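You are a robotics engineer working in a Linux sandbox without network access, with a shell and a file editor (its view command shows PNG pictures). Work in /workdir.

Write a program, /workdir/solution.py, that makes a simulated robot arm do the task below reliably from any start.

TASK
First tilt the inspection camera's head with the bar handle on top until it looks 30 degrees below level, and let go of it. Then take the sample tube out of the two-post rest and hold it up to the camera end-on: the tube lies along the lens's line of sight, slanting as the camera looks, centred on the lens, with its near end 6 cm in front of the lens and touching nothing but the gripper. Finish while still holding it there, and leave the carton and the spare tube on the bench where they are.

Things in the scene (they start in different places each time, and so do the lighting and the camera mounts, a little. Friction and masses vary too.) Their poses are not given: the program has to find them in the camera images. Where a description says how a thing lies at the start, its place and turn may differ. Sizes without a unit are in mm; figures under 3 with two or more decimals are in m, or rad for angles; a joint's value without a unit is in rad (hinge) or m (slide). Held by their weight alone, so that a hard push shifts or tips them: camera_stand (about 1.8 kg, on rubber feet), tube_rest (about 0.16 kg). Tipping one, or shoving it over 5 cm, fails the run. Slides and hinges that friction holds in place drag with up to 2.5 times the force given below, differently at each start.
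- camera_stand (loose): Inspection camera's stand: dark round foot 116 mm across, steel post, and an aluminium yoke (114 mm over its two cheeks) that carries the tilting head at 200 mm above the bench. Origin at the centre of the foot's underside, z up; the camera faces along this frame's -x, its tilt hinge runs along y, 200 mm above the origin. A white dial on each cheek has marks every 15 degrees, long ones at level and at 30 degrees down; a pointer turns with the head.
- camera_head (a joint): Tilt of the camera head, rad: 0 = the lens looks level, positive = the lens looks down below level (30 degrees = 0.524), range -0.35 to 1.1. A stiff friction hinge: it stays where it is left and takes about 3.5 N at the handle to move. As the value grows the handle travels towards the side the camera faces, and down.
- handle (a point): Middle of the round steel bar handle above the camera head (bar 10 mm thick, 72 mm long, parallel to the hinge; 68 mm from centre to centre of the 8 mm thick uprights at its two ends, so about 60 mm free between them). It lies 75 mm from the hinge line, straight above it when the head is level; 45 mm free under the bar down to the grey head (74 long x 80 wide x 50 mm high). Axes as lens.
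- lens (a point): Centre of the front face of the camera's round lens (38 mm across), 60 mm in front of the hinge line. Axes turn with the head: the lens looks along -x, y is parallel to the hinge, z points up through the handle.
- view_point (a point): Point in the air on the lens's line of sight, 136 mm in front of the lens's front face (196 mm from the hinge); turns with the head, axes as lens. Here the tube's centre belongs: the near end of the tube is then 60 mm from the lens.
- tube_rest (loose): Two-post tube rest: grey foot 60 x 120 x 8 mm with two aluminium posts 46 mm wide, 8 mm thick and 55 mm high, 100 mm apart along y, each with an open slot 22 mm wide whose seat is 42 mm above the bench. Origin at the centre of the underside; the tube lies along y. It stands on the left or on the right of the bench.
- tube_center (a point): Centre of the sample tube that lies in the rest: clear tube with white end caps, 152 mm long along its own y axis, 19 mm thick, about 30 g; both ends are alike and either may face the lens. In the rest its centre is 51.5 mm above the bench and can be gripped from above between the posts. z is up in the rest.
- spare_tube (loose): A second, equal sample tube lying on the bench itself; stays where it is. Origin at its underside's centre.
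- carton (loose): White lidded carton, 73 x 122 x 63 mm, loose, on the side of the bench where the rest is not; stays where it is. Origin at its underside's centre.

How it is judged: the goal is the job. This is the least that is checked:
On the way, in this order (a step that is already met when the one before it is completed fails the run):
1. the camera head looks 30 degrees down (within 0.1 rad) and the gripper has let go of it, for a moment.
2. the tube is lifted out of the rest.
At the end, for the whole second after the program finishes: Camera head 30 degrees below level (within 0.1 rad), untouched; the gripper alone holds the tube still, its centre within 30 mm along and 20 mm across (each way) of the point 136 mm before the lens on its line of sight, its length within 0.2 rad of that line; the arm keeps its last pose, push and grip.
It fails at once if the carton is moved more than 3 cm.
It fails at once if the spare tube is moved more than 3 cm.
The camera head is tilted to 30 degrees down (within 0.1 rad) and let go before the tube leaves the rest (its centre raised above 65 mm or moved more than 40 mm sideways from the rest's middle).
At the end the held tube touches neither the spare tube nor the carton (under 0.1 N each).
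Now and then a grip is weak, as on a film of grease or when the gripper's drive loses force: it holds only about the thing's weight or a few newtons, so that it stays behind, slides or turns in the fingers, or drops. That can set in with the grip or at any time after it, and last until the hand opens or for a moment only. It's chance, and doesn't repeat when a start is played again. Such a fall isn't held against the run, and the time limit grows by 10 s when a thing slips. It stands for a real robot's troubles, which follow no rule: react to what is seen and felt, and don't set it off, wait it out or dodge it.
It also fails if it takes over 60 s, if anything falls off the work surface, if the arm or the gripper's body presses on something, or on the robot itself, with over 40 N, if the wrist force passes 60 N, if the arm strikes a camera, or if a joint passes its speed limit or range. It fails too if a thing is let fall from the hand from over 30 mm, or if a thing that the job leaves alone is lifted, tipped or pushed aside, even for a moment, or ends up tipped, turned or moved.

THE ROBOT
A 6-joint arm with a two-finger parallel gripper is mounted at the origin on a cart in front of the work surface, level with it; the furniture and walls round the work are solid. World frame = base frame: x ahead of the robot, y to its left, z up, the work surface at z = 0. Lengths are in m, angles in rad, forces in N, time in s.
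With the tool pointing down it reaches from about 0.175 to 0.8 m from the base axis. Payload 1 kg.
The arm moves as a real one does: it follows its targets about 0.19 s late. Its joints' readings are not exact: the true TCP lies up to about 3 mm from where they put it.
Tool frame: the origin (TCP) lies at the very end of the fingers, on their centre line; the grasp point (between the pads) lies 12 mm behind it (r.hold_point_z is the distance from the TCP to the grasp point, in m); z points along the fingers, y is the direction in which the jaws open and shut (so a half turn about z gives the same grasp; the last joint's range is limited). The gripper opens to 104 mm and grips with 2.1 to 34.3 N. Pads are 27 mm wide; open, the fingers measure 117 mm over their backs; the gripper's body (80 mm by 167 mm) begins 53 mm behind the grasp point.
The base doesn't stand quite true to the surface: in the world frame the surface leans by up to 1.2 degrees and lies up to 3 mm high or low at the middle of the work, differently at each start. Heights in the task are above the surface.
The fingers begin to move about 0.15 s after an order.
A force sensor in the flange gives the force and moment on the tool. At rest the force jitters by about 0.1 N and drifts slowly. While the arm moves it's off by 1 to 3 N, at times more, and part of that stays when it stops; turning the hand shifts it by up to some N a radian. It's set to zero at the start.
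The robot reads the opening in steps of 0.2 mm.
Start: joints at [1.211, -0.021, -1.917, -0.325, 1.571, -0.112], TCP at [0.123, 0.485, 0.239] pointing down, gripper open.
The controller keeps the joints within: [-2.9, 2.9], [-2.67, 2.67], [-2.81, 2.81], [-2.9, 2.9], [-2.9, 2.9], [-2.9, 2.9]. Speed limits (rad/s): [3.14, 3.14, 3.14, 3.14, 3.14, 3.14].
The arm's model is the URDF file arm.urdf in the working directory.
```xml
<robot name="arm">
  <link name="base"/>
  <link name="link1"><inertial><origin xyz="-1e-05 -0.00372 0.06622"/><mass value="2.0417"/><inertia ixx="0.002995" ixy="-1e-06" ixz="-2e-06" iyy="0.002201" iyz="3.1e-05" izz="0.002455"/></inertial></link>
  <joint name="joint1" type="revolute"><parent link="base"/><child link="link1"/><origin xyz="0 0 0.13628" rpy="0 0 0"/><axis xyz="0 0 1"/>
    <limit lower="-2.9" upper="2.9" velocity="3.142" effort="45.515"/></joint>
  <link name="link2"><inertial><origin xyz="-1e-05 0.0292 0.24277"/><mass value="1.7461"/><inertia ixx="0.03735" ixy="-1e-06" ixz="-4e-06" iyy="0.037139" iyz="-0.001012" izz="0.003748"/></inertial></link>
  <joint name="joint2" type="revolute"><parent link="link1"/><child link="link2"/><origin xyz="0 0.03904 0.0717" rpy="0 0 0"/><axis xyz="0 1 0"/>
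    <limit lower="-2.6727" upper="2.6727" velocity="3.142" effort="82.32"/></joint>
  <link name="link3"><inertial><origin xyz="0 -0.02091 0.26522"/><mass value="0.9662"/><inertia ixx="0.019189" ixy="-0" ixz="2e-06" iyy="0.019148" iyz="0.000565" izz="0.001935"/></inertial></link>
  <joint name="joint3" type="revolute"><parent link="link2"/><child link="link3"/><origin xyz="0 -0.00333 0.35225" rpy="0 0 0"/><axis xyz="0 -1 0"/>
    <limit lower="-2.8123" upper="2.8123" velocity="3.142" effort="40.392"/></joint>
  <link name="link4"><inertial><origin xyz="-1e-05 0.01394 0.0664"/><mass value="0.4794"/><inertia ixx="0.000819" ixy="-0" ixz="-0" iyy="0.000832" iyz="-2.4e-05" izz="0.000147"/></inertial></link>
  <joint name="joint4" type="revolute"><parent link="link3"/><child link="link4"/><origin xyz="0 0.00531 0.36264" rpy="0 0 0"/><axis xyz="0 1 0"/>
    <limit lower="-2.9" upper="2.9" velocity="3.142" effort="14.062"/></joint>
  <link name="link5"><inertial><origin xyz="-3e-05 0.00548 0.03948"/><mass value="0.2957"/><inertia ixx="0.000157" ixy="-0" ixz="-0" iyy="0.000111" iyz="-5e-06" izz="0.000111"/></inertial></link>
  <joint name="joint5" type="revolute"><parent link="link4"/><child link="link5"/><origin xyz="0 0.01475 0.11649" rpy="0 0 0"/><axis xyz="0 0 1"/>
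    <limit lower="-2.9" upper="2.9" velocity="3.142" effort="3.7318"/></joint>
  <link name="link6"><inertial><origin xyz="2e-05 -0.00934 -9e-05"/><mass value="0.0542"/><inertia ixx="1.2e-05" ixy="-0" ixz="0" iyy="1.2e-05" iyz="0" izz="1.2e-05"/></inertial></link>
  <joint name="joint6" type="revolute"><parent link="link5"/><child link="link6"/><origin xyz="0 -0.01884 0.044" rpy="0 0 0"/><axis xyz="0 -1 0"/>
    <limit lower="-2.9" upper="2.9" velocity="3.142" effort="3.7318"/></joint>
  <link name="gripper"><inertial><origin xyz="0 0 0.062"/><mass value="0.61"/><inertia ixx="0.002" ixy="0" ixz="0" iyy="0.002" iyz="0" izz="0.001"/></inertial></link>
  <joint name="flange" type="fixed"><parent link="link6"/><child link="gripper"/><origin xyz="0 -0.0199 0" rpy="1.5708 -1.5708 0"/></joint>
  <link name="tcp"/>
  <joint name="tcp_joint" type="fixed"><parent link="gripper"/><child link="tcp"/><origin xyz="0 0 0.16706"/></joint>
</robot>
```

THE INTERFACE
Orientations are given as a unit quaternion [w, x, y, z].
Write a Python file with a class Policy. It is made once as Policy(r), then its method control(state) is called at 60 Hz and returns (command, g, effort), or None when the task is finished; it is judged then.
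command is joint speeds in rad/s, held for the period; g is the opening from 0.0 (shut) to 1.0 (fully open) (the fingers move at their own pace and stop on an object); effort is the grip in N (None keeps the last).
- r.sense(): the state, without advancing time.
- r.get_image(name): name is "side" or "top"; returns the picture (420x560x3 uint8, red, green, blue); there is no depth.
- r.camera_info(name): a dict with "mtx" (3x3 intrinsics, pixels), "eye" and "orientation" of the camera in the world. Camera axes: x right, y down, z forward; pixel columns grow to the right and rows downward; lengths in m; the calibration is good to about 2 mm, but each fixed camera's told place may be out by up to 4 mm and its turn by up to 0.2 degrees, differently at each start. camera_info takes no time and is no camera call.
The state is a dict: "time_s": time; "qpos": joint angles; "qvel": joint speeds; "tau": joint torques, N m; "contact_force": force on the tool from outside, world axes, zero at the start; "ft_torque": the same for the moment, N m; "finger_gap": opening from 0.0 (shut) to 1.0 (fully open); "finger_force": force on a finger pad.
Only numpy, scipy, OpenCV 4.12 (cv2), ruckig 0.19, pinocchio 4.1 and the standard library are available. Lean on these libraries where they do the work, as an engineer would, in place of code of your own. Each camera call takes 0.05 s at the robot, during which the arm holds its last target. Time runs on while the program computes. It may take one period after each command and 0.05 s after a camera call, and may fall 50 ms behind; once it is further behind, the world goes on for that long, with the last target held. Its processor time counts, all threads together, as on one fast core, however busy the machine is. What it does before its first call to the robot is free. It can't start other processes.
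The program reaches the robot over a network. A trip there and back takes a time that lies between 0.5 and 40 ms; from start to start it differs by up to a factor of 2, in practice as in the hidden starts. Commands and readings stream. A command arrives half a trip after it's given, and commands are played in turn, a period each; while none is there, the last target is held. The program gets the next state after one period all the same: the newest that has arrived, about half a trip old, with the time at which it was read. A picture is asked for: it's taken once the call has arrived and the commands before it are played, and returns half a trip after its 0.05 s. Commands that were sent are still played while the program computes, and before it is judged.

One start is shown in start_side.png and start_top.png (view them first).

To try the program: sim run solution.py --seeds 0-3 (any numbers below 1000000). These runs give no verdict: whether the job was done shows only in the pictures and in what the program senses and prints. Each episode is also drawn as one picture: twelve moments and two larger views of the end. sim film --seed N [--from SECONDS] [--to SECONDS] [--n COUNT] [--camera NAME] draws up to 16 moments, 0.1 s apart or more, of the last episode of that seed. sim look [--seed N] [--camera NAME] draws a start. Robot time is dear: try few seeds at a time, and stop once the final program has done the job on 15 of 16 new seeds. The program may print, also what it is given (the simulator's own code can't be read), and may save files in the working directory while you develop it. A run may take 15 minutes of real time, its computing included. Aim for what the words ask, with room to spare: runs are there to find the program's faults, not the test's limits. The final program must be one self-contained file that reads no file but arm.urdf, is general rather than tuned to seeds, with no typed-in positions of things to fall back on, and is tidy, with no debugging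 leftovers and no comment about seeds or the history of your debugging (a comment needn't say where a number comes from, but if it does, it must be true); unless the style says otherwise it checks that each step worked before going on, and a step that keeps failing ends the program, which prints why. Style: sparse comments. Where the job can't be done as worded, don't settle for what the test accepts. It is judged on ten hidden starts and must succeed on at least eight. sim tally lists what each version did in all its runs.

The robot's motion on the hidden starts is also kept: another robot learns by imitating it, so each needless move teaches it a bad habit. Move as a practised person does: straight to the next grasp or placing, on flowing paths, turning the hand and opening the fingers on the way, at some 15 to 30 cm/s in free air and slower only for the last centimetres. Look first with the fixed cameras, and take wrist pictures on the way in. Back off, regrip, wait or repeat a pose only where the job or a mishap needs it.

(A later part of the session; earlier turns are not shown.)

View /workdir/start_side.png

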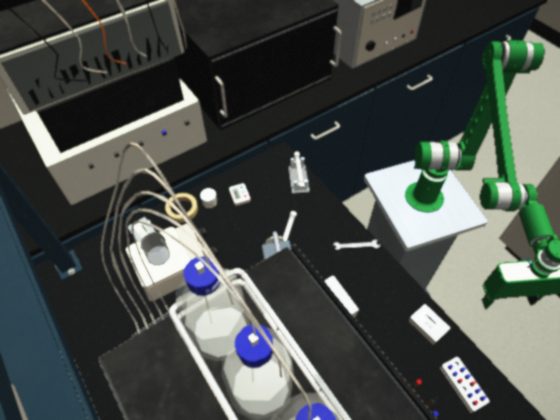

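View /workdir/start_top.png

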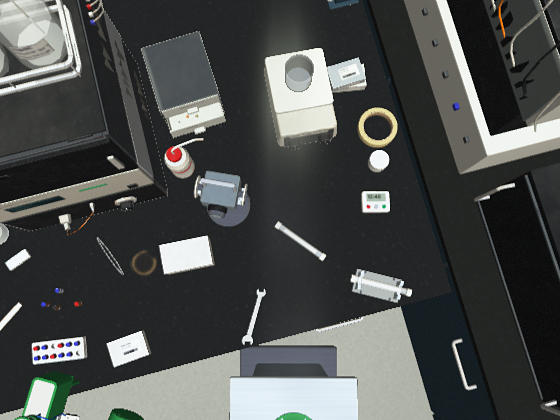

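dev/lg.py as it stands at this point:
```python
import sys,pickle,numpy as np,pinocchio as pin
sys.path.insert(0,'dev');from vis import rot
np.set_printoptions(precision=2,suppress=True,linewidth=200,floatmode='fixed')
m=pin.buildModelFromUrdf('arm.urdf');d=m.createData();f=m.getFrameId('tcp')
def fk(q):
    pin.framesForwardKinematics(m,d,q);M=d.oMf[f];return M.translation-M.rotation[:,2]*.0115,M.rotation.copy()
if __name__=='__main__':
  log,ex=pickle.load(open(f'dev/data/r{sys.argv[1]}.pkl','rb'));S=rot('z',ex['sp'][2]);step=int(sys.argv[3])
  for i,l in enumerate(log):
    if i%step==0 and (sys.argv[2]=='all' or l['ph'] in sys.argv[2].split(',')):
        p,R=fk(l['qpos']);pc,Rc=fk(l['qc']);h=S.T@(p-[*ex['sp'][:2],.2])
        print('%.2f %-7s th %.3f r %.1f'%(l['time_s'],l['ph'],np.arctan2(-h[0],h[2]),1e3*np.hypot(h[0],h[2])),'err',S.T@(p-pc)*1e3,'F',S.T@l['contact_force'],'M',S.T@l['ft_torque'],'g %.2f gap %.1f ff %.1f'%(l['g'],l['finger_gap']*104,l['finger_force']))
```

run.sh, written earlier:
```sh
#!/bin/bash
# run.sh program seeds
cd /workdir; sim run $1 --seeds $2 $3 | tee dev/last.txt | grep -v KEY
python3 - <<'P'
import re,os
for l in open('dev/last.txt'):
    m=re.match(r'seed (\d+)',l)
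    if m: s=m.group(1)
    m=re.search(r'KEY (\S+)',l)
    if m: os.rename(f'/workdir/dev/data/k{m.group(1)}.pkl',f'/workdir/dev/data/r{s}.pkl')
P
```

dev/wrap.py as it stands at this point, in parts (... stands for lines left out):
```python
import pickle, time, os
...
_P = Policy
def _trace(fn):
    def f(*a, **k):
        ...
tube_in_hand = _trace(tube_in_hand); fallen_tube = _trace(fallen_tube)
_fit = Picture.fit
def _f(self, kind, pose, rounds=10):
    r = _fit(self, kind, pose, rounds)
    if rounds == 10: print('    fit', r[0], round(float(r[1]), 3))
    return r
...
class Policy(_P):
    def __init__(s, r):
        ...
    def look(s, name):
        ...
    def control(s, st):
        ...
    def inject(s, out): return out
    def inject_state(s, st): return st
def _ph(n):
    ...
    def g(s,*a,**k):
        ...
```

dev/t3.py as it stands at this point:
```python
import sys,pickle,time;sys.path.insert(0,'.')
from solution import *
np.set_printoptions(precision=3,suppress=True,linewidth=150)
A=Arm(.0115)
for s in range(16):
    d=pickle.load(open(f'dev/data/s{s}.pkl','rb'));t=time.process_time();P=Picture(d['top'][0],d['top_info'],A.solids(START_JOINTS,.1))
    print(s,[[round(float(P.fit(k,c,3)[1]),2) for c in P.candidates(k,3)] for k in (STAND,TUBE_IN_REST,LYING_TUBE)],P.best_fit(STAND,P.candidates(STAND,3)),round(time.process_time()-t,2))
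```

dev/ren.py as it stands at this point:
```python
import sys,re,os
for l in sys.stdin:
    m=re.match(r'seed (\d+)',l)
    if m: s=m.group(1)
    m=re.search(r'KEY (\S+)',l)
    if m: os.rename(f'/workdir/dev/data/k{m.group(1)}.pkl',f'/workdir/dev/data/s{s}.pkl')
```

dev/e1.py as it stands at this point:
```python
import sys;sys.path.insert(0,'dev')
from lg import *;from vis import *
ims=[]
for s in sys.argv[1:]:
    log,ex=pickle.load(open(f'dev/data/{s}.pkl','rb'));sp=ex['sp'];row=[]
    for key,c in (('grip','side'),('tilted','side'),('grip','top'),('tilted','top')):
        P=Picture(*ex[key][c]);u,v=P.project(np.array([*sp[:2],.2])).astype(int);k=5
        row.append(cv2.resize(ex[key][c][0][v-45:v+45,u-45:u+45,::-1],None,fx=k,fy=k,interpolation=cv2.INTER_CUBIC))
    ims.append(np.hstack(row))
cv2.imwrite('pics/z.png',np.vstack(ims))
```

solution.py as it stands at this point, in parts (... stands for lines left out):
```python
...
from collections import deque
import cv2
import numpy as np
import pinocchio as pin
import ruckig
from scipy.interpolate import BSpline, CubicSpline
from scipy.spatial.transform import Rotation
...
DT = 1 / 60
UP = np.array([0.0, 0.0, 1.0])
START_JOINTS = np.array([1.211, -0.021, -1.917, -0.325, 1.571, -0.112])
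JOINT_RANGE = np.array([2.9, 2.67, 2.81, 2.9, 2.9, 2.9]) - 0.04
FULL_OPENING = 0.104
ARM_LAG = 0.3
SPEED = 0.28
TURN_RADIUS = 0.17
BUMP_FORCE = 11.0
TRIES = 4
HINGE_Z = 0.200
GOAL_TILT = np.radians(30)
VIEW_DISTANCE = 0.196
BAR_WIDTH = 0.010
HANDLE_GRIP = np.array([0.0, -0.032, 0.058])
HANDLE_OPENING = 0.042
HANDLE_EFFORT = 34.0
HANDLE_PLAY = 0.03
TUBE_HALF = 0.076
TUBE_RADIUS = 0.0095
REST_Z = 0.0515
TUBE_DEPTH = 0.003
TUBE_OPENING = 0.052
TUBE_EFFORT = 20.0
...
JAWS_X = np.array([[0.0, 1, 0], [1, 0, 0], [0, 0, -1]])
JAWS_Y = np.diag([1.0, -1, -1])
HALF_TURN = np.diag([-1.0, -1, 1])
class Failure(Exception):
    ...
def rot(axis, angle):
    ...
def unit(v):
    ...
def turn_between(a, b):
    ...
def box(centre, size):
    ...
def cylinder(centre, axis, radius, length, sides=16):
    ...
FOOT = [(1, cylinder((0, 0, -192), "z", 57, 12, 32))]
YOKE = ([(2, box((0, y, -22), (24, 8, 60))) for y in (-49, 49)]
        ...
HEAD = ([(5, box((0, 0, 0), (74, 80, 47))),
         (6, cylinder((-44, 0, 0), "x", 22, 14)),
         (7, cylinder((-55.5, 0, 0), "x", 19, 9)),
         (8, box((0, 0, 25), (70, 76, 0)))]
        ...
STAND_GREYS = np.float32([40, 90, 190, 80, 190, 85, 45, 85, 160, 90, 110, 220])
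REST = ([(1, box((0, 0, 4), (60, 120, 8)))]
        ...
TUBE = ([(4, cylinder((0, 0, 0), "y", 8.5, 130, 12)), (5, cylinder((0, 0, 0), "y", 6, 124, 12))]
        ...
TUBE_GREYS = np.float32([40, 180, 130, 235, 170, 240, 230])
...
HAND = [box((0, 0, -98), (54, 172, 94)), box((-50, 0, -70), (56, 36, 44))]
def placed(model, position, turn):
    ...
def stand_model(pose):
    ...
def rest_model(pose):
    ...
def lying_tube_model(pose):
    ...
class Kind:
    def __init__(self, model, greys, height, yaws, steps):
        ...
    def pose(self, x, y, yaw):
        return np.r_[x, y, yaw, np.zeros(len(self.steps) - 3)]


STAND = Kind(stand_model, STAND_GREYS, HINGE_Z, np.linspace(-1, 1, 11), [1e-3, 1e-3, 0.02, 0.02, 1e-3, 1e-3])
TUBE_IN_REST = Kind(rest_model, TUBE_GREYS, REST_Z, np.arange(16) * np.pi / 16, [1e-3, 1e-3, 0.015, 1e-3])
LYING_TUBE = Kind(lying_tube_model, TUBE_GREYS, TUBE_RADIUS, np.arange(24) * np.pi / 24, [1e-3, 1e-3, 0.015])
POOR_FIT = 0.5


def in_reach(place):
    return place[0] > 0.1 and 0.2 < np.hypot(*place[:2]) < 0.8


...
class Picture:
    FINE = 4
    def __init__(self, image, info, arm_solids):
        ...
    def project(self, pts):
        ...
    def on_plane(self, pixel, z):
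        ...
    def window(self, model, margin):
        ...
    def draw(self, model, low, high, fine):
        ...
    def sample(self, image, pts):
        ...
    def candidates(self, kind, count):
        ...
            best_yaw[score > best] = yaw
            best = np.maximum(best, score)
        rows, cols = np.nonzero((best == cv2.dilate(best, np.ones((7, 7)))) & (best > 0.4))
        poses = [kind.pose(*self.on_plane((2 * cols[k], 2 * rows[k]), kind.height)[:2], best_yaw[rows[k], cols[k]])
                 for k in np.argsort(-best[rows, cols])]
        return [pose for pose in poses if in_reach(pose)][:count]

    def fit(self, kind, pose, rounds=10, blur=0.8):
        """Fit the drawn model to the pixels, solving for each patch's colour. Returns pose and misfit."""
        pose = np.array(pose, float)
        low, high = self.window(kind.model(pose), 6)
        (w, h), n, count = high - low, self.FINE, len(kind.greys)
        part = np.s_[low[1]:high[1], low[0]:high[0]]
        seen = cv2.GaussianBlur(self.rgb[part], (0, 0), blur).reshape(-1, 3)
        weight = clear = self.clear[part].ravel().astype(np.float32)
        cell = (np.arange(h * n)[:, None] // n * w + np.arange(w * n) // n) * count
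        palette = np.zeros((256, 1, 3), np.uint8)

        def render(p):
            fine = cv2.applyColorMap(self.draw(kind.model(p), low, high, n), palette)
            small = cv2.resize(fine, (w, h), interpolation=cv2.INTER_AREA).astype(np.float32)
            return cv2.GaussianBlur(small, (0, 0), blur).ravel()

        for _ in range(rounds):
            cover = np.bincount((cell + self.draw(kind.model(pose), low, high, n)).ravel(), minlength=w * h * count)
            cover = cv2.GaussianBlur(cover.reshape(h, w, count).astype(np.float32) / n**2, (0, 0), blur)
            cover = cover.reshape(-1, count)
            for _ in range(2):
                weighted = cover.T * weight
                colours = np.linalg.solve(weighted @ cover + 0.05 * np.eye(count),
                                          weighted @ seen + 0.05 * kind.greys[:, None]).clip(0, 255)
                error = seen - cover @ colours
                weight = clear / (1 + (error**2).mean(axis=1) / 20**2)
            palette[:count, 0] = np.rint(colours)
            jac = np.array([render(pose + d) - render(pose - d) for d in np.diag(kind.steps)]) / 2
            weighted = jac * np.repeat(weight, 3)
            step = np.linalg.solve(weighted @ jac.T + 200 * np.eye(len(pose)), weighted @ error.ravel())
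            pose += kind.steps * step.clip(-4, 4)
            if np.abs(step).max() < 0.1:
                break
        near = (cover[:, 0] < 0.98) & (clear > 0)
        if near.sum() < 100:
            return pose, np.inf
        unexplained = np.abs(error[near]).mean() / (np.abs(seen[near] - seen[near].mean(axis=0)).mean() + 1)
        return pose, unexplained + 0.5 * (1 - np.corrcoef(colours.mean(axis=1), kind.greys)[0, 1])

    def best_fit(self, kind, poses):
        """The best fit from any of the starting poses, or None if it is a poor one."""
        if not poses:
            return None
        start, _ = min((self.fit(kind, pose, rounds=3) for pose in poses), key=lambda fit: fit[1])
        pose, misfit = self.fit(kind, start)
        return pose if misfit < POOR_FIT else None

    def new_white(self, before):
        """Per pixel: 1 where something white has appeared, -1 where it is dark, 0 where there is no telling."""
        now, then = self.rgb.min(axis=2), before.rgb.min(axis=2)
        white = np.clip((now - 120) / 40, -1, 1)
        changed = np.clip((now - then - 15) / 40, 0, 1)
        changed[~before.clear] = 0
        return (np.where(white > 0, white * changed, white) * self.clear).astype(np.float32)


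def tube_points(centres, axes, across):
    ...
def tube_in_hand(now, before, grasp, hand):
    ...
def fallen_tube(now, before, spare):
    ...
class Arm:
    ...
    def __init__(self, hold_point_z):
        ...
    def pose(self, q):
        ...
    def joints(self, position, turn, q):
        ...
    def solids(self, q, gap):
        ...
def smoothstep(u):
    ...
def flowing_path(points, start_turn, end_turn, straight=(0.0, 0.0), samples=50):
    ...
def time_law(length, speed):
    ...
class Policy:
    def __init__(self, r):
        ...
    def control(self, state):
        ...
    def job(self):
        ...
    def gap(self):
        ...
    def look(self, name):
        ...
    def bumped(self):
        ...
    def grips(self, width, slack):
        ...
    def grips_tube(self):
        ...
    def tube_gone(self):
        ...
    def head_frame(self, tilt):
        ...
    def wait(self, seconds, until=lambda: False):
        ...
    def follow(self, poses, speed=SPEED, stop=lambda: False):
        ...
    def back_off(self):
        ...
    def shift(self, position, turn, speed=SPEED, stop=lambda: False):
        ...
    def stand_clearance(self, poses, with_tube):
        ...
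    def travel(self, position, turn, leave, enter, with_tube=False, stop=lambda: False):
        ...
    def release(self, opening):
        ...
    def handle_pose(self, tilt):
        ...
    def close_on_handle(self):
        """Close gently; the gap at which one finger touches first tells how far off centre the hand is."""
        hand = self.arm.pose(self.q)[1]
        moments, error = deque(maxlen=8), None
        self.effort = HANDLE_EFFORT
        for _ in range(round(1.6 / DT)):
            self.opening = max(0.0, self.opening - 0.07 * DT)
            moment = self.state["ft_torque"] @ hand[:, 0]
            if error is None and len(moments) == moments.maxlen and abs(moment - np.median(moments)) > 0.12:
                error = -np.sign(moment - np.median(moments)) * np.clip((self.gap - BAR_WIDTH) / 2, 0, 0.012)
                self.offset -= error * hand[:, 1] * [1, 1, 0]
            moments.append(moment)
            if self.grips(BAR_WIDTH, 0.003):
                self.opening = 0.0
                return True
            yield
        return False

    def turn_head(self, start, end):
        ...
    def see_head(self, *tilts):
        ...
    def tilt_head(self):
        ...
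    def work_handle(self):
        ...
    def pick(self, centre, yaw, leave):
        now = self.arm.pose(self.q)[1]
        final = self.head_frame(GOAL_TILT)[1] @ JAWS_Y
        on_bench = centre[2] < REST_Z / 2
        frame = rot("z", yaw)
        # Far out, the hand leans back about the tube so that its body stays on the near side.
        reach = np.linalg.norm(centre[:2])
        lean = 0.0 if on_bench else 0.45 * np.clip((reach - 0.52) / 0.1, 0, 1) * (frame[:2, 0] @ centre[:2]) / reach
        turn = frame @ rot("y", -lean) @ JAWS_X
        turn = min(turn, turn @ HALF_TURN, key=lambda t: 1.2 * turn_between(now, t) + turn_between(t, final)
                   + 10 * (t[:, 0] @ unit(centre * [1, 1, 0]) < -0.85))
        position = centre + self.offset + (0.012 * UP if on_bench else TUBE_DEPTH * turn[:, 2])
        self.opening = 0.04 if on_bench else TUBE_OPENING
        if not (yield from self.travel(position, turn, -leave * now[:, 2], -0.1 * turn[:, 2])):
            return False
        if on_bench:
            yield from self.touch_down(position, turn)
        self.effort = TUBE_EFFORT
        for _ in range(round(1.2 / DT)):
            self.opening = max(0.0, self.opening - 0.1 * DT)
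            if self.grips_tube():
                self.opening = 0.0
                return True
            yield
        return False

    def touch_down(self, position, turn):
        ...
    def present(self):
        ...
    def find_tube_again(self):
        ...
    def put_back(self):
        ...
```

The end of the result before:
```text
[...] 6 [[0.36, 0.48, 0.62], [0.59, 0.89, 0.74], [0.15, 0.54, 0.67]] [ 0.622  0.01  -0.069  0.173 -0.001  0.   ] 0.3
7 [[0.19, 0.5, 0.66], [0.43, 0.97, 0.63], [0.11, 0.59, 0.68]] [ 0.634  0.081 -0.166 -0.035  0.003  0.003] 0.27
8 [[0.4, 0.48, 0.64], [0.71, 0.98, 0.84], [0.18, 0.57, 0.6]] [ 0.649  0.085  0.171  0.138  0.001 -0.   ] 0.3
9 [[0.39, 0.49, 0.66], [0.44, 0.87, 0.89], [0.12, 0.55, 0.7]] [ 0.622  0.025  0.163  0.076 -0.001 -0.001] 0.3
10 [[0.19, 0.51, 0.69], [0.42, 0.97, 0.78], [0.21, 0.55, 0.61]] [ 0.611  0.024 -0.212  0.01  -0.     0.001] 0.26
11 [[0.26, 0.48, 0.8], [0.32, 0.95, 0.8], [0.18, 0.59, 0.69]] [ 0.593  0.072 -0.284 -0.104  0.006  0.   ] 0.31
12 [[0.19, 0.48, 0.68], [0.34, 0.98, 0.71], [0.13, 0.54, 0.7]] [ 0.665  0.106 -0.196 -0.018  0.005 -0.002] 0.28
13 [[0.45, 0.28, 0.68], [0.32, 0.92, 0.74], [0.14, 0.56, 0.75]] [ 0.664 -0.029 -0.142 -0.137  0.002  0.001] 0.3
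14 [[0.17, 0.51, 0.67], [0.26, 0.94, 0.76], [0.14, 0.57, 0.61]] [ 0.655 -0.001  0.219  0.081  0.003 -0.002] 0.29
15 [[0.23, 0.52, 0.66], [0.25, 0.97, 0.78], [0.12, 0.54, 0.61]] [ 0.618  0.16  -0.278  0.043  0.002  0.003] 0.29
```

```bash
cd /workdir; python3 - <<'E'
s=open('solution.py').read()
a=s.index("        if not poses:\n");b=s.index("    def new_white")
s=s[:a]+'''        best, least = None, POOR_FIT
        for start in poses:
            pose, misfit = self.fit(kind, start)
            if misfit < least:
                best, least = pose, misfit
            if least < GOOD_FIT:
                break
        return best

'''+s[b:]
s=s.replace("POOR_FIT = 0.5","GOOD_FIT, POOR_FIT = 0.28, 0.42").replace("def fit(self, kind, pose, rounds=10, blur=0.8)","def fit(self, kind, pose, rounds=14, blur=0.8)")
open('solution.py','w').write(s)
s=open('dev/wrap.py').read().replace("rounds=10","rounds=14").replace("rounds == 10","rounds == 14");open('dev/wrap.py','w').write(s)
E
sed -i 's/P.fit(k,c,3)/P.fit(k,c)/' dev/t3.py; OMP_NUM_THREADS=1 python3 dev/t3.py; cat solution.py dev/wrap.py > dev/p.py; dev/run.sh dev/p.py 0-5
```

```text
0 [[0.14, 0.48, 0.72], [0.2, 0.86, 0.83], [0.15, 0.54, 0.67]] [ 0.643 -0.057 -0.296  0.12   0.003  0.002] 0.59
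1 [[0.19, 0.5, 0.72], [0.21, 0.8, 0.77], [0.15, 0.56, 0.66]] [ 0.635  0.087  0.266 -0.067 -0.     0.   ] 0.52
2 [[0.16, 0.48, 0.65], [0.18, 0.84, 0.91], [0.15, 0.55, 0.57]] [ 0.619  0.04  -0.247  0.058  0.003  0.004] 0.5
3 [[0.2, 0.48, 0.69], [0.24, 0.82, 0.78], [0.15, 0.54, 0.61]] [ 0.654 -0.049  0.051 -0.106  0.008  0.   ] 0.56
4 [[0.14, 0.48, 0.71], [0.2, 0.86, 0.88], [0.12, 0.55, 0.69]] [ 0.611 -0.036 -0.254  0.046 -0.001 -0.001] 0.49
5 [[0.19, 0.5, 0.67], [0.2, 0.8, 0.78], [0.12, 0.55, 0.61]] [ 0.642  0.004 -0.136 -0.136  0.002  0.003] 0.5
6 [[0.15, 0.48, 0.6], [0.19, 0.79, 0.61], [0.14, 0.54, 0.66]] [ 0.622  0.01  -0.069  0.173 -0.001  0.   ] 0.53
7 [[0.19, 0.5, 0.7], [0.2, 0.82, 0.63], [0.11, 0.56, 0.67]] [ 0.634  0.081 -0.167 -0.035  0.003  0.003] 0.46
8 [[0.17, 0.45, 0.67], [0.2, 0.87, 0.82], [0.17, 0.56, 0.59]] [ 0.649  0.085  0.171  0.138  0.001 -0.   ] 0.61
9 [[0.18, 0.48, 0.65], [0.2, 0.78, 0.81], [0.12, 0.55, 0.66]] [ 0.622  0.025  0.164  0.076 -0.001 -0.001] 0.55
10 [[0.18, 0.51, 0.71], [0.19, 0.83, 0.61], [0.16, 0.55, 0.61]] [ 0.611  0.024 -0.212  0.011 -0.001  0.001] 0.48
11 [[0.17, 0.45, 0.7], [0.24, 0.81, 0.81], [0.15, 0.56, 0.67]] [ 0.593  0.072 -0.284 -0.104  0.006  0.   ] 0.56
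12 [[0.17, 0.47, 0.68], [0.2, 0.81, 0.62], [0.13, 0.54, 0.65]] [ 0.665  0.106 -0.196 -0.018  0.005 -0.002] 0.49
13 [[0.41, 0.16, 0.68], [0.19, 0.86, 0.69], [0.14, 0.56, 0.68]] [ 0.664 -0.029 -0.142 -0.137  0.002  0.001] 0.55
14 [[0.16, 0.49, 0.68], [0.19, 0.82, 0.82], [0.14, 0.56, 0.61]] [ 0.655 -0.001  0.219  0.082  0.003 -0.002] 0.44
15 [[0.22, 0.53, 0.68], [0.21, 0.87, 0.77], [0.12, 0.55, 0.61]] [ 0.618  0.16  -0.278  0.043  0.002  0.004] 0.5
seed 0: ran (23.72 s, 0.52 s of it while the program computed)
  peaks (forces smoothed over 0.04 s; joint_speed as a share of its limit): {'wrist_N': 12.72, 'joint_speed': 0.37}
  printed:
        fit [ 0.6429 -0.0575 -0.2958  0.1204  0.0025  0.0017] 0.145
        fit [ 0.5424  0.3123  0.2142 -0.0035] 0.197
      3.82-4.53 close_on_handle -> True gap 8.4 ff 34.2
      4.53-5.88 turn_head -> True gap 8.8 ff 34.6
        fit [ 0.6448 -0.0596 -0.2382  0.4777  0.0004  0.0006] 0.244
      5.88-6.89 turn_head -> True gap 8.6 ff 34.5
        fit [ 0.6481 -0.0611 -0.1903  0.5358 -0.0007  0.0007] 0.278
      7.28-11.09 pick -> False gap 23.4 ff 20.0
        fit [ 0.4319 -0.0004  2.3227] 0.153
        fallen_tube None 0.027s
        fit [ 0.547   0.3134  0.2074 -0.0035] 0.278
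      11.09-11.93 find_tube_again -> (array([0.547 , 0.3134, 0.0515]), np.float64(0.2073812757672756)) gap 52.0 ff 0.0
      11.93-14.51 pick -> False gap 23.4 ff 20.0
        fit [ 0.4319 -0.0004  2.3227] 0.153
        fallen_tube None 0.032s
        fit [ 0.5516  0.3142  0.2033 -0.0039] 0.272
      14.51-15.34 find_tube_again -> (array([0.5516, 0.3142, 0.0515]), np.float64(0.20330168604711726)) gap 52.0 ff 0.0
      15.34-17.94 pick -> False gap 23.4 ff 20.0
        fit [ 0.4319 -0.0004  2.3227] 0.153
        fallen_tube None 0.062s
        fit [ 0.5562  0.3151  0.1964 -0.0037] 0.3
      17.94-18.77 find_tube_again -> (array([0.5562, 0.3151, 0.0515]), np.float64(0.19641497890949453)) gap 52.0 ff 0.0
      18.77-21.41 pick -> False gap 23.4 ff 20.0
        fit [ 0.4319 -0.0004  2.3227] 0.153
        fallen_tube None 0.046s
        fit [ 0.5608  0.3159  0.1908 -0.004 ] 0.3
      21.41-22.24 find_tube_again -> (array([0.5608, 0.3159, 0.0515]), np.float64(0.1907665800881212)) gap 52.0 ff 0.0
    Stopped: the tube can't be kept in the grip
        offset [ 3.482  -1.0611  0.    ] q [ 0.46  0.72 -1.89 -1.45  1.46 -1.33] t 22.24
seed 1: ran (13.22 s, 0.27 s of it while the program computed)
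  peaks (forces smoothed over 0.04 s; joint_speed as a share of its limit): {'wrist_N': 3.54, 'joint_speed': 0.5}
  printed:
        fit [ 0.6349  0.0871  0.2656 -0.0672 -0.0004  0.0005] 0.194
        fit [ 0.4743 -0.2183 -0.0519 -0.0013] 0.21
      3.58-4.28 close_on_handle -> True gap 8.4 ff 34.2
      4.28-5.92 turn_head -> True gap 8.4 ff 34.0
        fit [ 0.6362  0.0873  0.2701  0.5374 -0.0018 -0.0006] 0.285
      6.21-9.07 pick -> True gap 18.9 ff 20.4
        tube_in_hand (np.float64(0.0), np.float64(0.050000000000000044), np.float64(-0.004000304125803091)) 0.113s
        fit [ 0.6372  0.0877  0.2653  0.5338 -0.0025 -0.0001] 0.303
      9.07-11.90 present -> True gap 18.9 ff 19.9
    Done: the tube is held before the lens
        offset [-0.1375 -0.0374  0.    ] q [-0.1   0.39 -2.47 -1.79  1.76 -0.33] t 11.9
seed 2: ran (14.2 s, 0.47 s of it while the program computed)
  peaks (forces smoothed over 0.04 s; joint_speed as a share of its limit): {'wrist_N': 12.16, 'joint_speed': 0.55}
  printed:
        fit [ 0.6193  0.0396 -0.2466  0.0578  0.0034  0.0044] 0.158
        fit [ 0.4986 -0.1527  2.9884 -0.0012] 0.183
      3.51-4.22 close_on_handle -> True gap 8.4 ff 34.2
      4.22-5.67 turn_head -> True gap 8.6 ff 34.4
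        fit [ 0.6248  0.038  -0.205   0.4999 -0.0022  0.003 ] 0.254
      6.09-8.69 pick -> True gap 18.9 ff 19.0
        tube_in_hand (np.float64(0.012499999999999997), np.float64(0.050000000000000044), np.float64(-1.2720925837765985e-06)) 0.118s
        fit [ 0.6215  0.0376 -0.2017  0.5099  0.0016  0.0048] 0.276
        tube_in_hand (np.float64(0.009999999999999995), np.float64(0.050000000000000044), np.float64(-5.898966657702709e-05)) 0.114s
        fit [ 0.6216  0.0376 -0.2018  0.509   0.0015  0.0048] 0.283
      8.69-12.86 present -> True gap 18.9 ff 20.0
    Done: the tube is held before the lens
        offset [ 3.5498 -0.8937  0.    ] q [ 0.1   0.3  -2.49 -1.65  1.44  0.27] t 12.86
seed 3: ran (15.85 s, 0.38 s of it while the program computed)
  peaks (forces smoothed over 0.04 s; joint_speed as a share of its limit): {'wrist_N': 7.14, 'joint_speed': 0.37}
  printed:
        fit [ 0.6543 -0.0491  0.0506 -0.1062  0.0076  0.    ] 0.196
        fit [0.4452 0.3358 0.0204 0.0058] 0.235
      3.92-4.64 close_on_handle -> True gap 8.2 ff 33.6
      4.64-6.34 turn_head -> True gap 8.2 ff 34.0
        fit [ 0.6555 -0.0495  0.0555  0.5206  0.0054 -0.0013] 0.256
      6.67-10.02 pick -> True gap 20.2 ff 14.7
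        tube_in_hand (np.float64(0.009999999999999995), np.float64(0.050000000000000044), np.float64(0.0040112872733880315)) 0.108s
        fit [ 0.6564 -0.049   0.0473  0.5287  0.0055 -0.0001] 0.264
        tube_in_hand (np.float64(0.009999999999999995), np.float64(0.050000000000000044), np.float64(0.005634613515814653)) 0.105s
        fit [ 0.6564 -0.049   0.0475  0.528   0.0055 -0.0001] 0.263
      10.02-14.51 present -> True gap 20.0 ff 20.0
    Done: the tube is held before the lens
        offset [0. 0. 0.] q [-0.29  0.35 -2.44 -1.66  1.73 -0.31] t 14.51
seed 4: ran (15.02 s, 0.48 s of it while the program computed)
  peaks (forces smoothed over 0.04 s; joint_speed as a share of its limit): {'wrist_N': 7.31, 'joint_speed': 0.52}
  printed:
        fit [ 0.6105 -0.0356 -0.2543  0.0457 -0.0014 -0.0007] 0.144
        fit [ 0.4476  0.2974  0.807  -0.0012] 0.201
      3.72-4.43 close_on_handle -> True gap 8.4 ff 34.2
      4.43-5.90 turn_head -> True gap 8.2 ff 34.0
        fit [ 0.6062 -0.0341 -0.2661  0.4739  0.0029 -0.0024] 0.272
      5.90-6.93 turn_head -> True gap 8.2 ff 34.0
        fit [ 0.6032 -0.0335 -0.2747  0.5283  0.0053 -0.0039] 0.275
      7.31-10.88 pick -> True gap 19.2 ff 19.8
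        tube_in_hand (np.float64(0.0024999999999999953), np.float64(0.0), np.float64(-0.0019984702430331605)) 0.112s
        fit [ 0.6115 -0.0365 -0.2676  0.5336 -0.0025 -0.0005] 0.255
      10.88-13.68 present -> True gap 19.2 ff 19.7
    Done: the tube is held before the lens
        offset [-1.8876  0.4907  0.    ] q [-0.05  0.34 -2.56 -1.85  1.46  0.2 ] t 13.68
seed 5: ran (13.31 s, 0.26 s of it while the program computed)
  peaks (forces smoothed over 0.04 s; joint_speed as a share of its limit): {'wrist_N': 4.86, 'joint_speed': 0.38}
  printed:
        fit [ 0.6417  0.0044 -0.1355 -0.1362  0.0022  0.0028] 0.188
        fit [ 0.5427  0.2011  2.7345 -0.0045] 0.199
      3.78-4.50 close_on_handle -> True gap 8.4 ff 34.3
      4.50-6.23 turn_head -> True gap 8.4 ff 34.0
        fit [ 0.6424  0.0043 -0.1346  0.5163  0.0013  0.0025] 0.224
      6.56-9.29 pick -> True gap 20.8 ff 19.8
        tube_in_hand (np.float64(0.0024999999999999953), np.float64(0.050000000000000044), np.float64(-1.0677921802629692e-05)) 0.102s
        fit [ 0.6434  0.0042 -0.1299  0.5161  0.0005  0.0029] 0.244
      9.29-11.97 present -> True gap 20.8 ff 19.7
    Done: the tube is held before the lens
        offset [-0.1402  0.0191  0.    ] q [-0.04  0.37 -2.46 -1.78  1.53  0.08] t 11.97
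seed 0 drawn, picture: /workdir/pics/film_32_0.png
seed 1 drawn, picture: /workdir/pics/film_32_1.png
seed 2 drawn, picture: /workdir/pics/film_32_2.png
seed 3 drawn, picture: /workdir/pics/film_32_3.png
seed 4 drawn, picture: /workdir/pics/film_32_4.png
seed 5 drawn, picture: /workdir/pics/film_32_5.png
6 run
```

```bash
cd /workdir; python3 - <<'E'
s=open('solution.py').read()
s=s.replace("self.offset -= error","self.offset += error").replace("0.45 * np.clip((reach","0.0 * np.clip((reach")
open('solution.py','w').write(s)
E
cat solution.py dev/wrap.py > dev/p.py; dev/run.sh dev/p.py 0,2,4; python3 dev/lg.py 0 pick,present 12
```

```text
seed 0: ran (19.92 s, 0.14 s of it while the program computed)
  peaks (forces smoothed over 0.04 s; joint_speed as a share of its limit): {'wrist_N': 37.8, 'joint_speed': 0.37}
  printed:
        fit [ 0.6429 -0.0575 -0.2958  0.1204  0.0025  0.0017] 0.145
        fit [ 0.5424  0.3123  0.2142 -0.0035] 0.197
      3.80-4.52 close_on_handle -> True gap 8.4 ff 34.2
      4.52-5.88 turn_head -> True gap 8.4 ff 34.0
        fit [ 0.6426 -0.0578 -0.2952  0.5196  0.002   0.0011] 0.25
      8.41-9.46 back_off -> None gap 52.0 ff 0.0
      6.21-9.46 pick -> False gap 52.0 ff 0.0
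      9.46-9.47 put_back -> None gap 52.0 ff 0.0
        fit [ 0.4319 -0.0004  2.3227] 0.153
        fallen_tube None 0.038s
        fit [ 0.5424  0.3123  0.2149 -0.0035] 0.178
      9.46-10.07 find_tube_again -> (array([0.5424, 0.3123, 0.0515]), np.float64(0.21487853190733688)) gap 52.0 ff 0.0
      11.25-12.30 back_off -> None gap 52.0 ff 0.0
      10.07-12.30 pick -> False gap 52.0 ff 0.0
      12.30-12.32 put_back -> None gap 52.0 ff 0.0
        fit [ 0.4319 -0.0004  2.3227] 0.153
        fallen_tube None 0.035s
        fit [ 0.5424  0.3123  0.2159 -0.0035] 0.183
      12.30-12.92 find_tube_again -> (array([0.5424, 0.3123, 0.0515]), np.float64(0.21588455153798528)) gap 52.0 ff 0.0
      14.03-15.07 back_off -> None gap 52.0 ff 0.0
      12.92-15.07 pick -> False gap 52.0 ff 0.0
      15.07-15.09 put_back -> None gap 52.0 ff 0.0
        fit [ 0.4319 -0.0004  2.3227] 0.153
        fallen_tube None 0.032s
        fit [ 0.5425  0.3124  0.2171 -0.0035] 0.196
      15.07-15.69 find_tube_again -> (array([0.5425, 0.3124, 0.0515]), np.float64(0.2170779072930585)) gap 52.0 ff 0.0
      16.77-17.82 back_off -> None gap 52.0 ff 0.0
      15.69-17.82 pick -> False gap 52.0 ff 0.0
      17.82-17.84 put_back -> None gap 52.0 ff 0.0
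        fit [ 0.4319 -0.0004  2.3227] 0.153
        fallen_tube None 0.032s
        fit [ 0.5424  0.3123  0.2157 -0.0035] 0.199
      17.82-18.44 find_tube_again -> (array([0.5424, 0.3123, 0.0515]), np.float64(0.21567295738394685)) gap 52.0 ff 0.0
    Stopped: the tube can't be kept in the grip
        offset [-3.482   1.0611  0.    ] q [ 0.31  0.26 -1.88 -0.75  1.49 -1.32] t 18.44
seed 2: ran (14.24 s, 0.4 s of it while the program computed)
  peaks (forces smoothed over 0.04 s; joint_speed as a share of its limit): {'wrist_N': 8.16, 'joint_speed': 0.56}
  printed:
        fit [ 0.6193  0.0396 -0.2466  0.0578  0.0034  0.0044] 0.158
        fit [ 0.4986 -0.1527  2.9884 -0.0012] 0.183
      3.56-4.28 close_on_handle -> True gap 8.4 ff 34.2
      4.28-5.74 turn_head -> True gap 8.4 ff 34.0
        fit [ 0.6205  0.0391 -0.2391  0.5253  0.0014  0.0036] 0.257
      6.07-8.67 pick -> True gap 18.9 ff 19.3
        tube_in_hand (np.float64(0.0075), np.float64(0.09999999999999998), np.float64(-0.00031421740007598356)) 0.125s
        fit [ 0.6209  0.0392 -0.2452  0.5272  0.002   0.0048] 0.249
        tube_in_hand (np.float64(0.0024999999999999953), np.float64(0.09999999999999998), np.float64(-0.0019843535914778666)) 0.115s
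        fit [ 0.6209  0.0392 -0.2451  0.5274  0.0019  0.0048] 0.25
      8.67-12.90 present -> True gap 18.9 ff 20.0
    Done: the tube is held before the lens
        offset [-3.5498  0.8937  0.    ] q [ 0.12  0.28 -2.49 -1.59  1.43  0.33] t 12.9
seed 4: ran (13.87 s, 0.23 s of it while the program computed)
  peaks (forces smoothed over 0.04 s; joint_speed as a share of its limit): {'wrist_N': 4.81, 'joint_speed': 0.52}
  printed:
        fit [ 0.6105 -0.0356 -0.2543  0.0457 -0.0014 -0.0007] 0.144
        fit [ 0.4476  0.2974  0.807  -0.0012] 0.201
      3.69-4.41 close_on_handle -> True gap 8.4 ff 34.2
      4.41-5.88 turn_head -> True gap 8.2 ff 34.0
        fit [ 0.6099 -0.0351 -0.258   0.5099 -0.0007 -0.0014] 0.248
      6.20-9.78 pick -> True gap 18.7 ff 19.0
        tube_in_hand (np.float64(0.0049999999999999975), np.float64(0.050000000000000044), np.float64(-0.0019221661620953422)) 0.130s
        fit [ 0.6115 -0.0359 -0.2585  0.51   -0.0022 -0.0005] 0.244
      9.78-12.53 present -> True gap 18.7 ff 20.0
    Done: the tube is held before the lens
        offset [ 1.8876 -0.4907  0.    ] q [-0.07  0.32 -2.54 -1.79  1.48  0.17] t 12.53
seed 0 drawn, picture: /workdir/pics/film_35_0.png
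seed 2 drawn, picture: /workdir/pics/film_35_2.png
seed 4 drawn, picture: /workdir/pics/film_35_4.png
3 run
6.34 pick    th 0.630 r 58.5 err [ 0.35 -1.04 -3.53] F [ 1.31  0.14 -0.07] M [0.01 0.21 0.00] g 0.50 gap 44.6 ff 0.0
6.54 pick    th 0.626 r 60.0 err [  9.29  -0.76 -17.38] F [ 0.97 -0.41 -0.42] M [-0.00  0.22 -0.00] g 0.50 gap 51.8 ff 0.0
6.74 pick    th 0.600 r 77.0 err [ 26.10 -21.84 -19.95] F [ 1.34 -0.10 -0.41] M [-0.01  0.22 -0.00] g 0.50 gap 52.0 ff 0.0
6.94 pick    th 0.676 r 101.8 err [ 28.19 -51.71  10.18] F [ 1.01 -0.41  0.76] M [-0.04  0.21 -0.01] g 0.50 gap 52.0 ff 0.0
7.14 pick    th 0.883 r 111.5 err [ 25.07 -55.60  19.99] F [0.15 0.10 1.95] M [-0.04  0.22 -0.00] g 0.50 gap 52.0 ff 0.0
7.34 pick    th 1.109 r 120.3 err [ 21.69 -53.59  21.70] F [ 1.77 -0.49  0.07] M [-0.02  0.21 -0.00] g 0.50 gap 52.0 ff 0.0
7.54 pick    th 1.300 r 130.8 err [ 21.16 -53.37  22.27] F [-0.89  0.72 -0.69] M [-0.03  0.21 -0.01] g 0.50 gap 52.0 ff 0.0
7.74 pick    th 1.460 r 144.7 err [ 21.14 -53.35  23.15] F [-2.59 -0.27  0.02] M [-0.04  0.20  0.02] g 0.50 gap 52.0 ff 0.0
7.94 pick    th 1.593 r 161.6 err [ 21.19 -53.32  25.94] F [-3.51 -0.59  1.05] M [-0.05  0.20  0.01] g 0.50 gap 52.0 ff 0.0
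8.14 pick    th 1.711 r 180.9 err [ 20.26 -50.68  34.21] F [-4.41 -2.40  0.24] M [-0.06  0.17  0.00] g 0.50 gap 52.0 ff 0.0
8.34 pick    th 1.842 r 202.9 err [ 11.23 -27.43  52.62] F [-4.35 -2.21  2.40] M [-0.03  0.15  0.00] g 0.50 gap 52.0 ff 0.0
10.23 pick    th 1.562 r 157.6 err [0.09 0.13 0.17] F [-2.92 -0.44 -0.33] M [-0.04  0.19  0.01] g 0.50 gap 52.0 ff 0.0
10.43 pick    th 1.561 r 157.4 err [ 3.95 -9.27  4.24] F [-2.44 -0.71 -0.49] M [-0.05  0.19  0.00] g 0.50 gap 52.0 ff 0.0
10.63 pick    th 1.587 r 160.0 err [ 12.83 -32.09  12.49] F [-0.98 -2.34  0.12] M [-0.07  0.16  0.00] g 0.50 gap 52.0 ff 0.0
10.83 pick    th 1.649 r 171.0 err [ 19.37 -47.29  22.02] F [-3.01 -2.27 -0.74] M [-0.07  0.18 -0.01] g 0.50 gap 52.0 ff 0.0
11.03 pick    th 1.742 r 189.1 err [ 18.01 -43.23  37.73] F [-2.45 -2.39  0.70] M [-0.08  0.18  0.00] g 0.50 gap 52.0 ff 0.0
11.23 pick    th 1.878 r 212.1 err [  4.90 -12.38  53.82] F [-5.03  0.29  1.07] M [-0.01  0.17  0.01] g 0.50 gap 52.0 ff 0.0
13.12 pick    th 1.606 r 164.4 err [ 0.46 -0.74  0.50] F [-2.64 -0.39 -0.25] M [-0.04  0.18 -0.00] g 0.50 gap 52.0 ff 0.0
13.32 pick    th 1.605 r 164.4 err [  5.97 -14.29   6.56] F [-2.52 -0.93 -0.33] M [-0.06  0.20 -0.00] g 0.50 gap 52.0 ff 0.0
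13.53 pick    th 1.639 r 169.0 err [ 14.90 -36.42  15.25] F [-3.24 -0.54 -0.35] M [-0.03  0.20  0.01] g 0.50 gap 52.0 ff 0.0
13.72 pick    th 1.707 r 182.4 err [ 19.20 -46.52  27.21] F [-4.51 -1.41 -0.16] M [-0.05  0.15  0.01] g 0.50 gap 52.0 ff 0.0
13.93 pick    th 1.811 r 203.2 err [  9.40 -23.03  51.15] F [-3.92 -2.72  1.01] M [-0.06  0.15  0.02] g 0.50 gap 52.0 ff 0.0
15.82 pick    th 1.630 r 168.5 err [-0.03  0.33  0.06] F [-2.78 -0.30 -0.78] M [-0.04  0.18  0.00] g 0.50 gap 52.0 ff 0.0
16.02 pick    th 1.629 r 168.3 err [ 2.77 -6.45  2.93] F [-2.55 -0.50 -0.42] M [-0.02  0.18  0.00] g 0.50 gap 52.0 ff 0.0
16.23 pick    th 1.645 r 169.4 err [ 11.96 -29.02  11.08] F [-1.74 -1.75 -0.48] M [-0.12  0.14 -0.02] g 0.50 gap 52.0 ff 0.0
16.43 pick    th 1.695 r 180.0 err [ 18.09 -43.98  22.26] F [-3.54 -3.07  0.27] M [-0.09  0.16  0.02] g 0.50 gap 52.0 ff 0.0
16.62 pick    th 1.782 r 197.8 err [ 12.94 -30.56  46.16] F [-3.29 -0.98 -0.54] M [-0.07  0.17  0.02] g 0.50 gap 52.0 ff 0.0
```

```bash
cd /workdir; cat > dev/h.py <<'E'
import sys,pickle;sys.path.insert(0,'.')
from solution import *
ims=[]
for s in (0,5,12,13):
    d=pickle.load(open(f'dev/data/s{s}.pkl','rb'));P=Picture(d['top'][0],d['top_info'],[])
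    xs=np.arange(.80,.40,-.0005);ys=np.arange(.65,.2,-.0005)
    g=np.stack([*np.meshgrid(xs,ys,indexing='ij'),np.zeros((len(xs),len(ys)))+.01],-1)
    im=cv2.remap(d['top'][0][...,::-1],P.project(g).astype(np.float32),None,cv2.INTER_CUBIC)
    im=((im/255.)**.55*255).astype(np.uint8)
    for x in np.arange(.45,.8,.05):
        r=int((.8-x)/.0005);im[r,::6]=(0,255,255);cv2.putText(im,'%.2f'%x,(850,r),0,.5,(0,255,255))
    for y in np.arange(.25,.65,.05):
        c=int((.65-y)/.0005);im[::6,c]=(0,255,255);cv2.putText(im,'%.2f'%y,(c,790),0,.5,(0,255,255))
    ims.append(im)
cv2.imwrite('pics/z.png',np.vstack([np.hstack(ims[:2]),np.hstack(ims[2:])]))
E
python3 dev/h.py; python3 - <<'E'
import sys;sys.path.insert(0,'/workdir/dev')
import os;os.chdir('/workdir')
from lg import *
np.set_printoptions(precision=3)
log,ex=pickle.load(open('dev/data/r0.pkl','rb'))
for l in log:
    if 8.3<l['time_s']<8.75:
        p,R=fk(l['qpos']);print(round(l['time_s'],2),p,R[:,2],R[:,1],l['contact_force'].round(1),l['ft_torque'].round(2))
E
```

View /workdir/pics/z.png

```text
8.31 [0.542 0.276 0.152] [ 0.046 -0.002 -0.999] [0.984 0.174 0.045] [-4.400 -0.800  0.400] [ 0.010  0.170 -0.000]
8.32 [0.542 0.280 0.149] [ 0.042 -0.002 -0.999] [0.983 0.178 0.041] [-4.000 -2.300  1.500] [-0.000  0.180  0.010]
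8.34 [0.542 0.283 0.146] [ 0.038 -0.001 -0.999] [0.983 0.182 0.037] [-4.800 -0.900  2.400] [0.010 0.150 0.000]
8.36 [0.541 0.286 0.143] [ 0.034 -0.001 -0.999] [0.982 0.185 0.033] [-4.900 -2.200  0.900] [0.010 0.180 0.010]
8.38 [0.541 0.289 0.139] [ 0.030 -0.001 -1.000] [0.982 0.188 0.029] [-4.800 -1.300  0.300] [0.010 0.200 0.010]
8.39 [0.541 0.291 0.136] [ 0.027 -0.001 -1.000] [0.981 0.191 0.026] [-4.400 -0.400  1.800] [0.030 0.180 0.000]
8.41 [0.541 0.294 0.132] [ 0.023 -0.002 -1.000] [0.981 0.192 0.022] [-14.400  -5.000   5.500] [-0.330  0.900 -0.240]
8.43 [0.540 0.296 0.128] [ 0.019 -0.003 -1.000] [0.980 0.199 0.018] [-17.500  -6.600   5.100] [-0.450  1.110  0.010]
8.44 [0.539 0.298 0.124] [ 0.014 -0.002 -1.000] [0.979 0.203 0.013] [-19.400  -6.000   4.000] [-0.350  1.130  0.000]
8.46 [0.538 0.300 0.120] [ 0.010 -0.002 -1.000] [0.979 0.206 0.010] [-21.300  -5.900   4.900] [-0.360  1.160  0.010]
8.47 [0.537 0.302 0.116] [ 0.008 -0.003 -1.000] [0.978 0.208 0.007] [-32.200 -10.800   7.400] [-0.340  1.030  0.030]
8.49 [0.537 0.303 0.112] [ 0.006 -0.003 -1.000] [0.978 0.210 0.006] [-42.300 -15.000   9.800] [-0.420  1.010  0.010]
8.51 [0.536 0.305 0.109] [ 0.005 -0.003 -1.000] [0.977 0.213 0.004] [-44.700 -13.200   8.400] [-0.330  0.810  0.110]
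8.53 [0.536 0.306 0.106] [ 0.003 -0.002 -1.000] [0.977 0.215 0.003] [-41.800 -12.000   7.200] [-0.160  0.630  0.090]
8.54 [0.535 0.308 0.103] [ 0.002 -0.002 -1.000] [0.976 0.217 0.001] [-40.900 -12.900   7.600] [-0.090  0.550  0.090]
8.56 [0.535 0.309 0.101] [ 0.000 -0.002 -1.000] [ 0.976  0.218 -0.000] [-40.900 -13.800   7.900] [-0.110  0.510  0.090]
8.57 [0.534 0.309 0.099] [-0.001 -0.003 -1.000] [ 0.976  0.219 -0.001] [-39.600 -13.500   6.700] [-0.110  0.490  0.070]
8.59 [0.534 0.310 0.098] [-0.002 -0.003 -1.000] [ 0.976  0.219 -0.003] [-35.900 -11.800   6.200] [-0.070  0.440  0.040]
8.61 [0.534 0.310 0.098] [-0.003 -0.003 -1.000] [ 0.976  0.220 -0.004] [-30.300 -10.200   4.500] [-0.080  0.400  0.050]
8.62 [0.533 0.310 0.097] [-0.004 -0.004 -1.000] [ 0.975  0.220 -0.005] [-26.000  -8.500   2.800] [-0.070  0.420  0.080]
8.64 [0.533 0.310 0.097] [-0.006 -0.004 -1.000] [ 0.975  0.220 -0.007] [-25.700  -7.800   2.100] [-0.110  0.500  0.100]
8.66 [0.533 0.310 0.097] [-0.008 -0.005 -1.000] [ 0.975  0.221 -0.009] [-19.300  -4.400  -1.100] [-0.080  0.530  0.200]
8.68 [0.532 0.310 0.098] [-0.011 -0.006 -1.000] [ 0.975  0.220 -0.012] [-12.700  -1.600  -4.000] [-0.060  0.550  0.130]
8.69 [0.532 0.310 0.099] [-0.012 -0.007 -1.000] [ 0.975  0.220 -0.013] [-11.500  -1.100  -3.500] [-0.050  0.470  0.120]
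8.71 [0.532 0.309 0.100] [-0.012 -0.007 -1.000] [ 0.976  0.219 -0.013] [-10.900  -1.900  -2.400] [-0.050  0.450  0.110]
8.72 [0.533 0.309 0.103] [-0.010 -0.006 -1.000] [ 0.976  0.218 -0.012] [-9.100 -0.500 -2.200] [-0.030  0.420  0.100]
8.74 [0.533 0.308 0.106] [-0.008 -0.006 -1.000] [ 0.976  0.217 -0.009] [-8.200 -0.300 -2.000] [-0.000  0.370  0.090]
```

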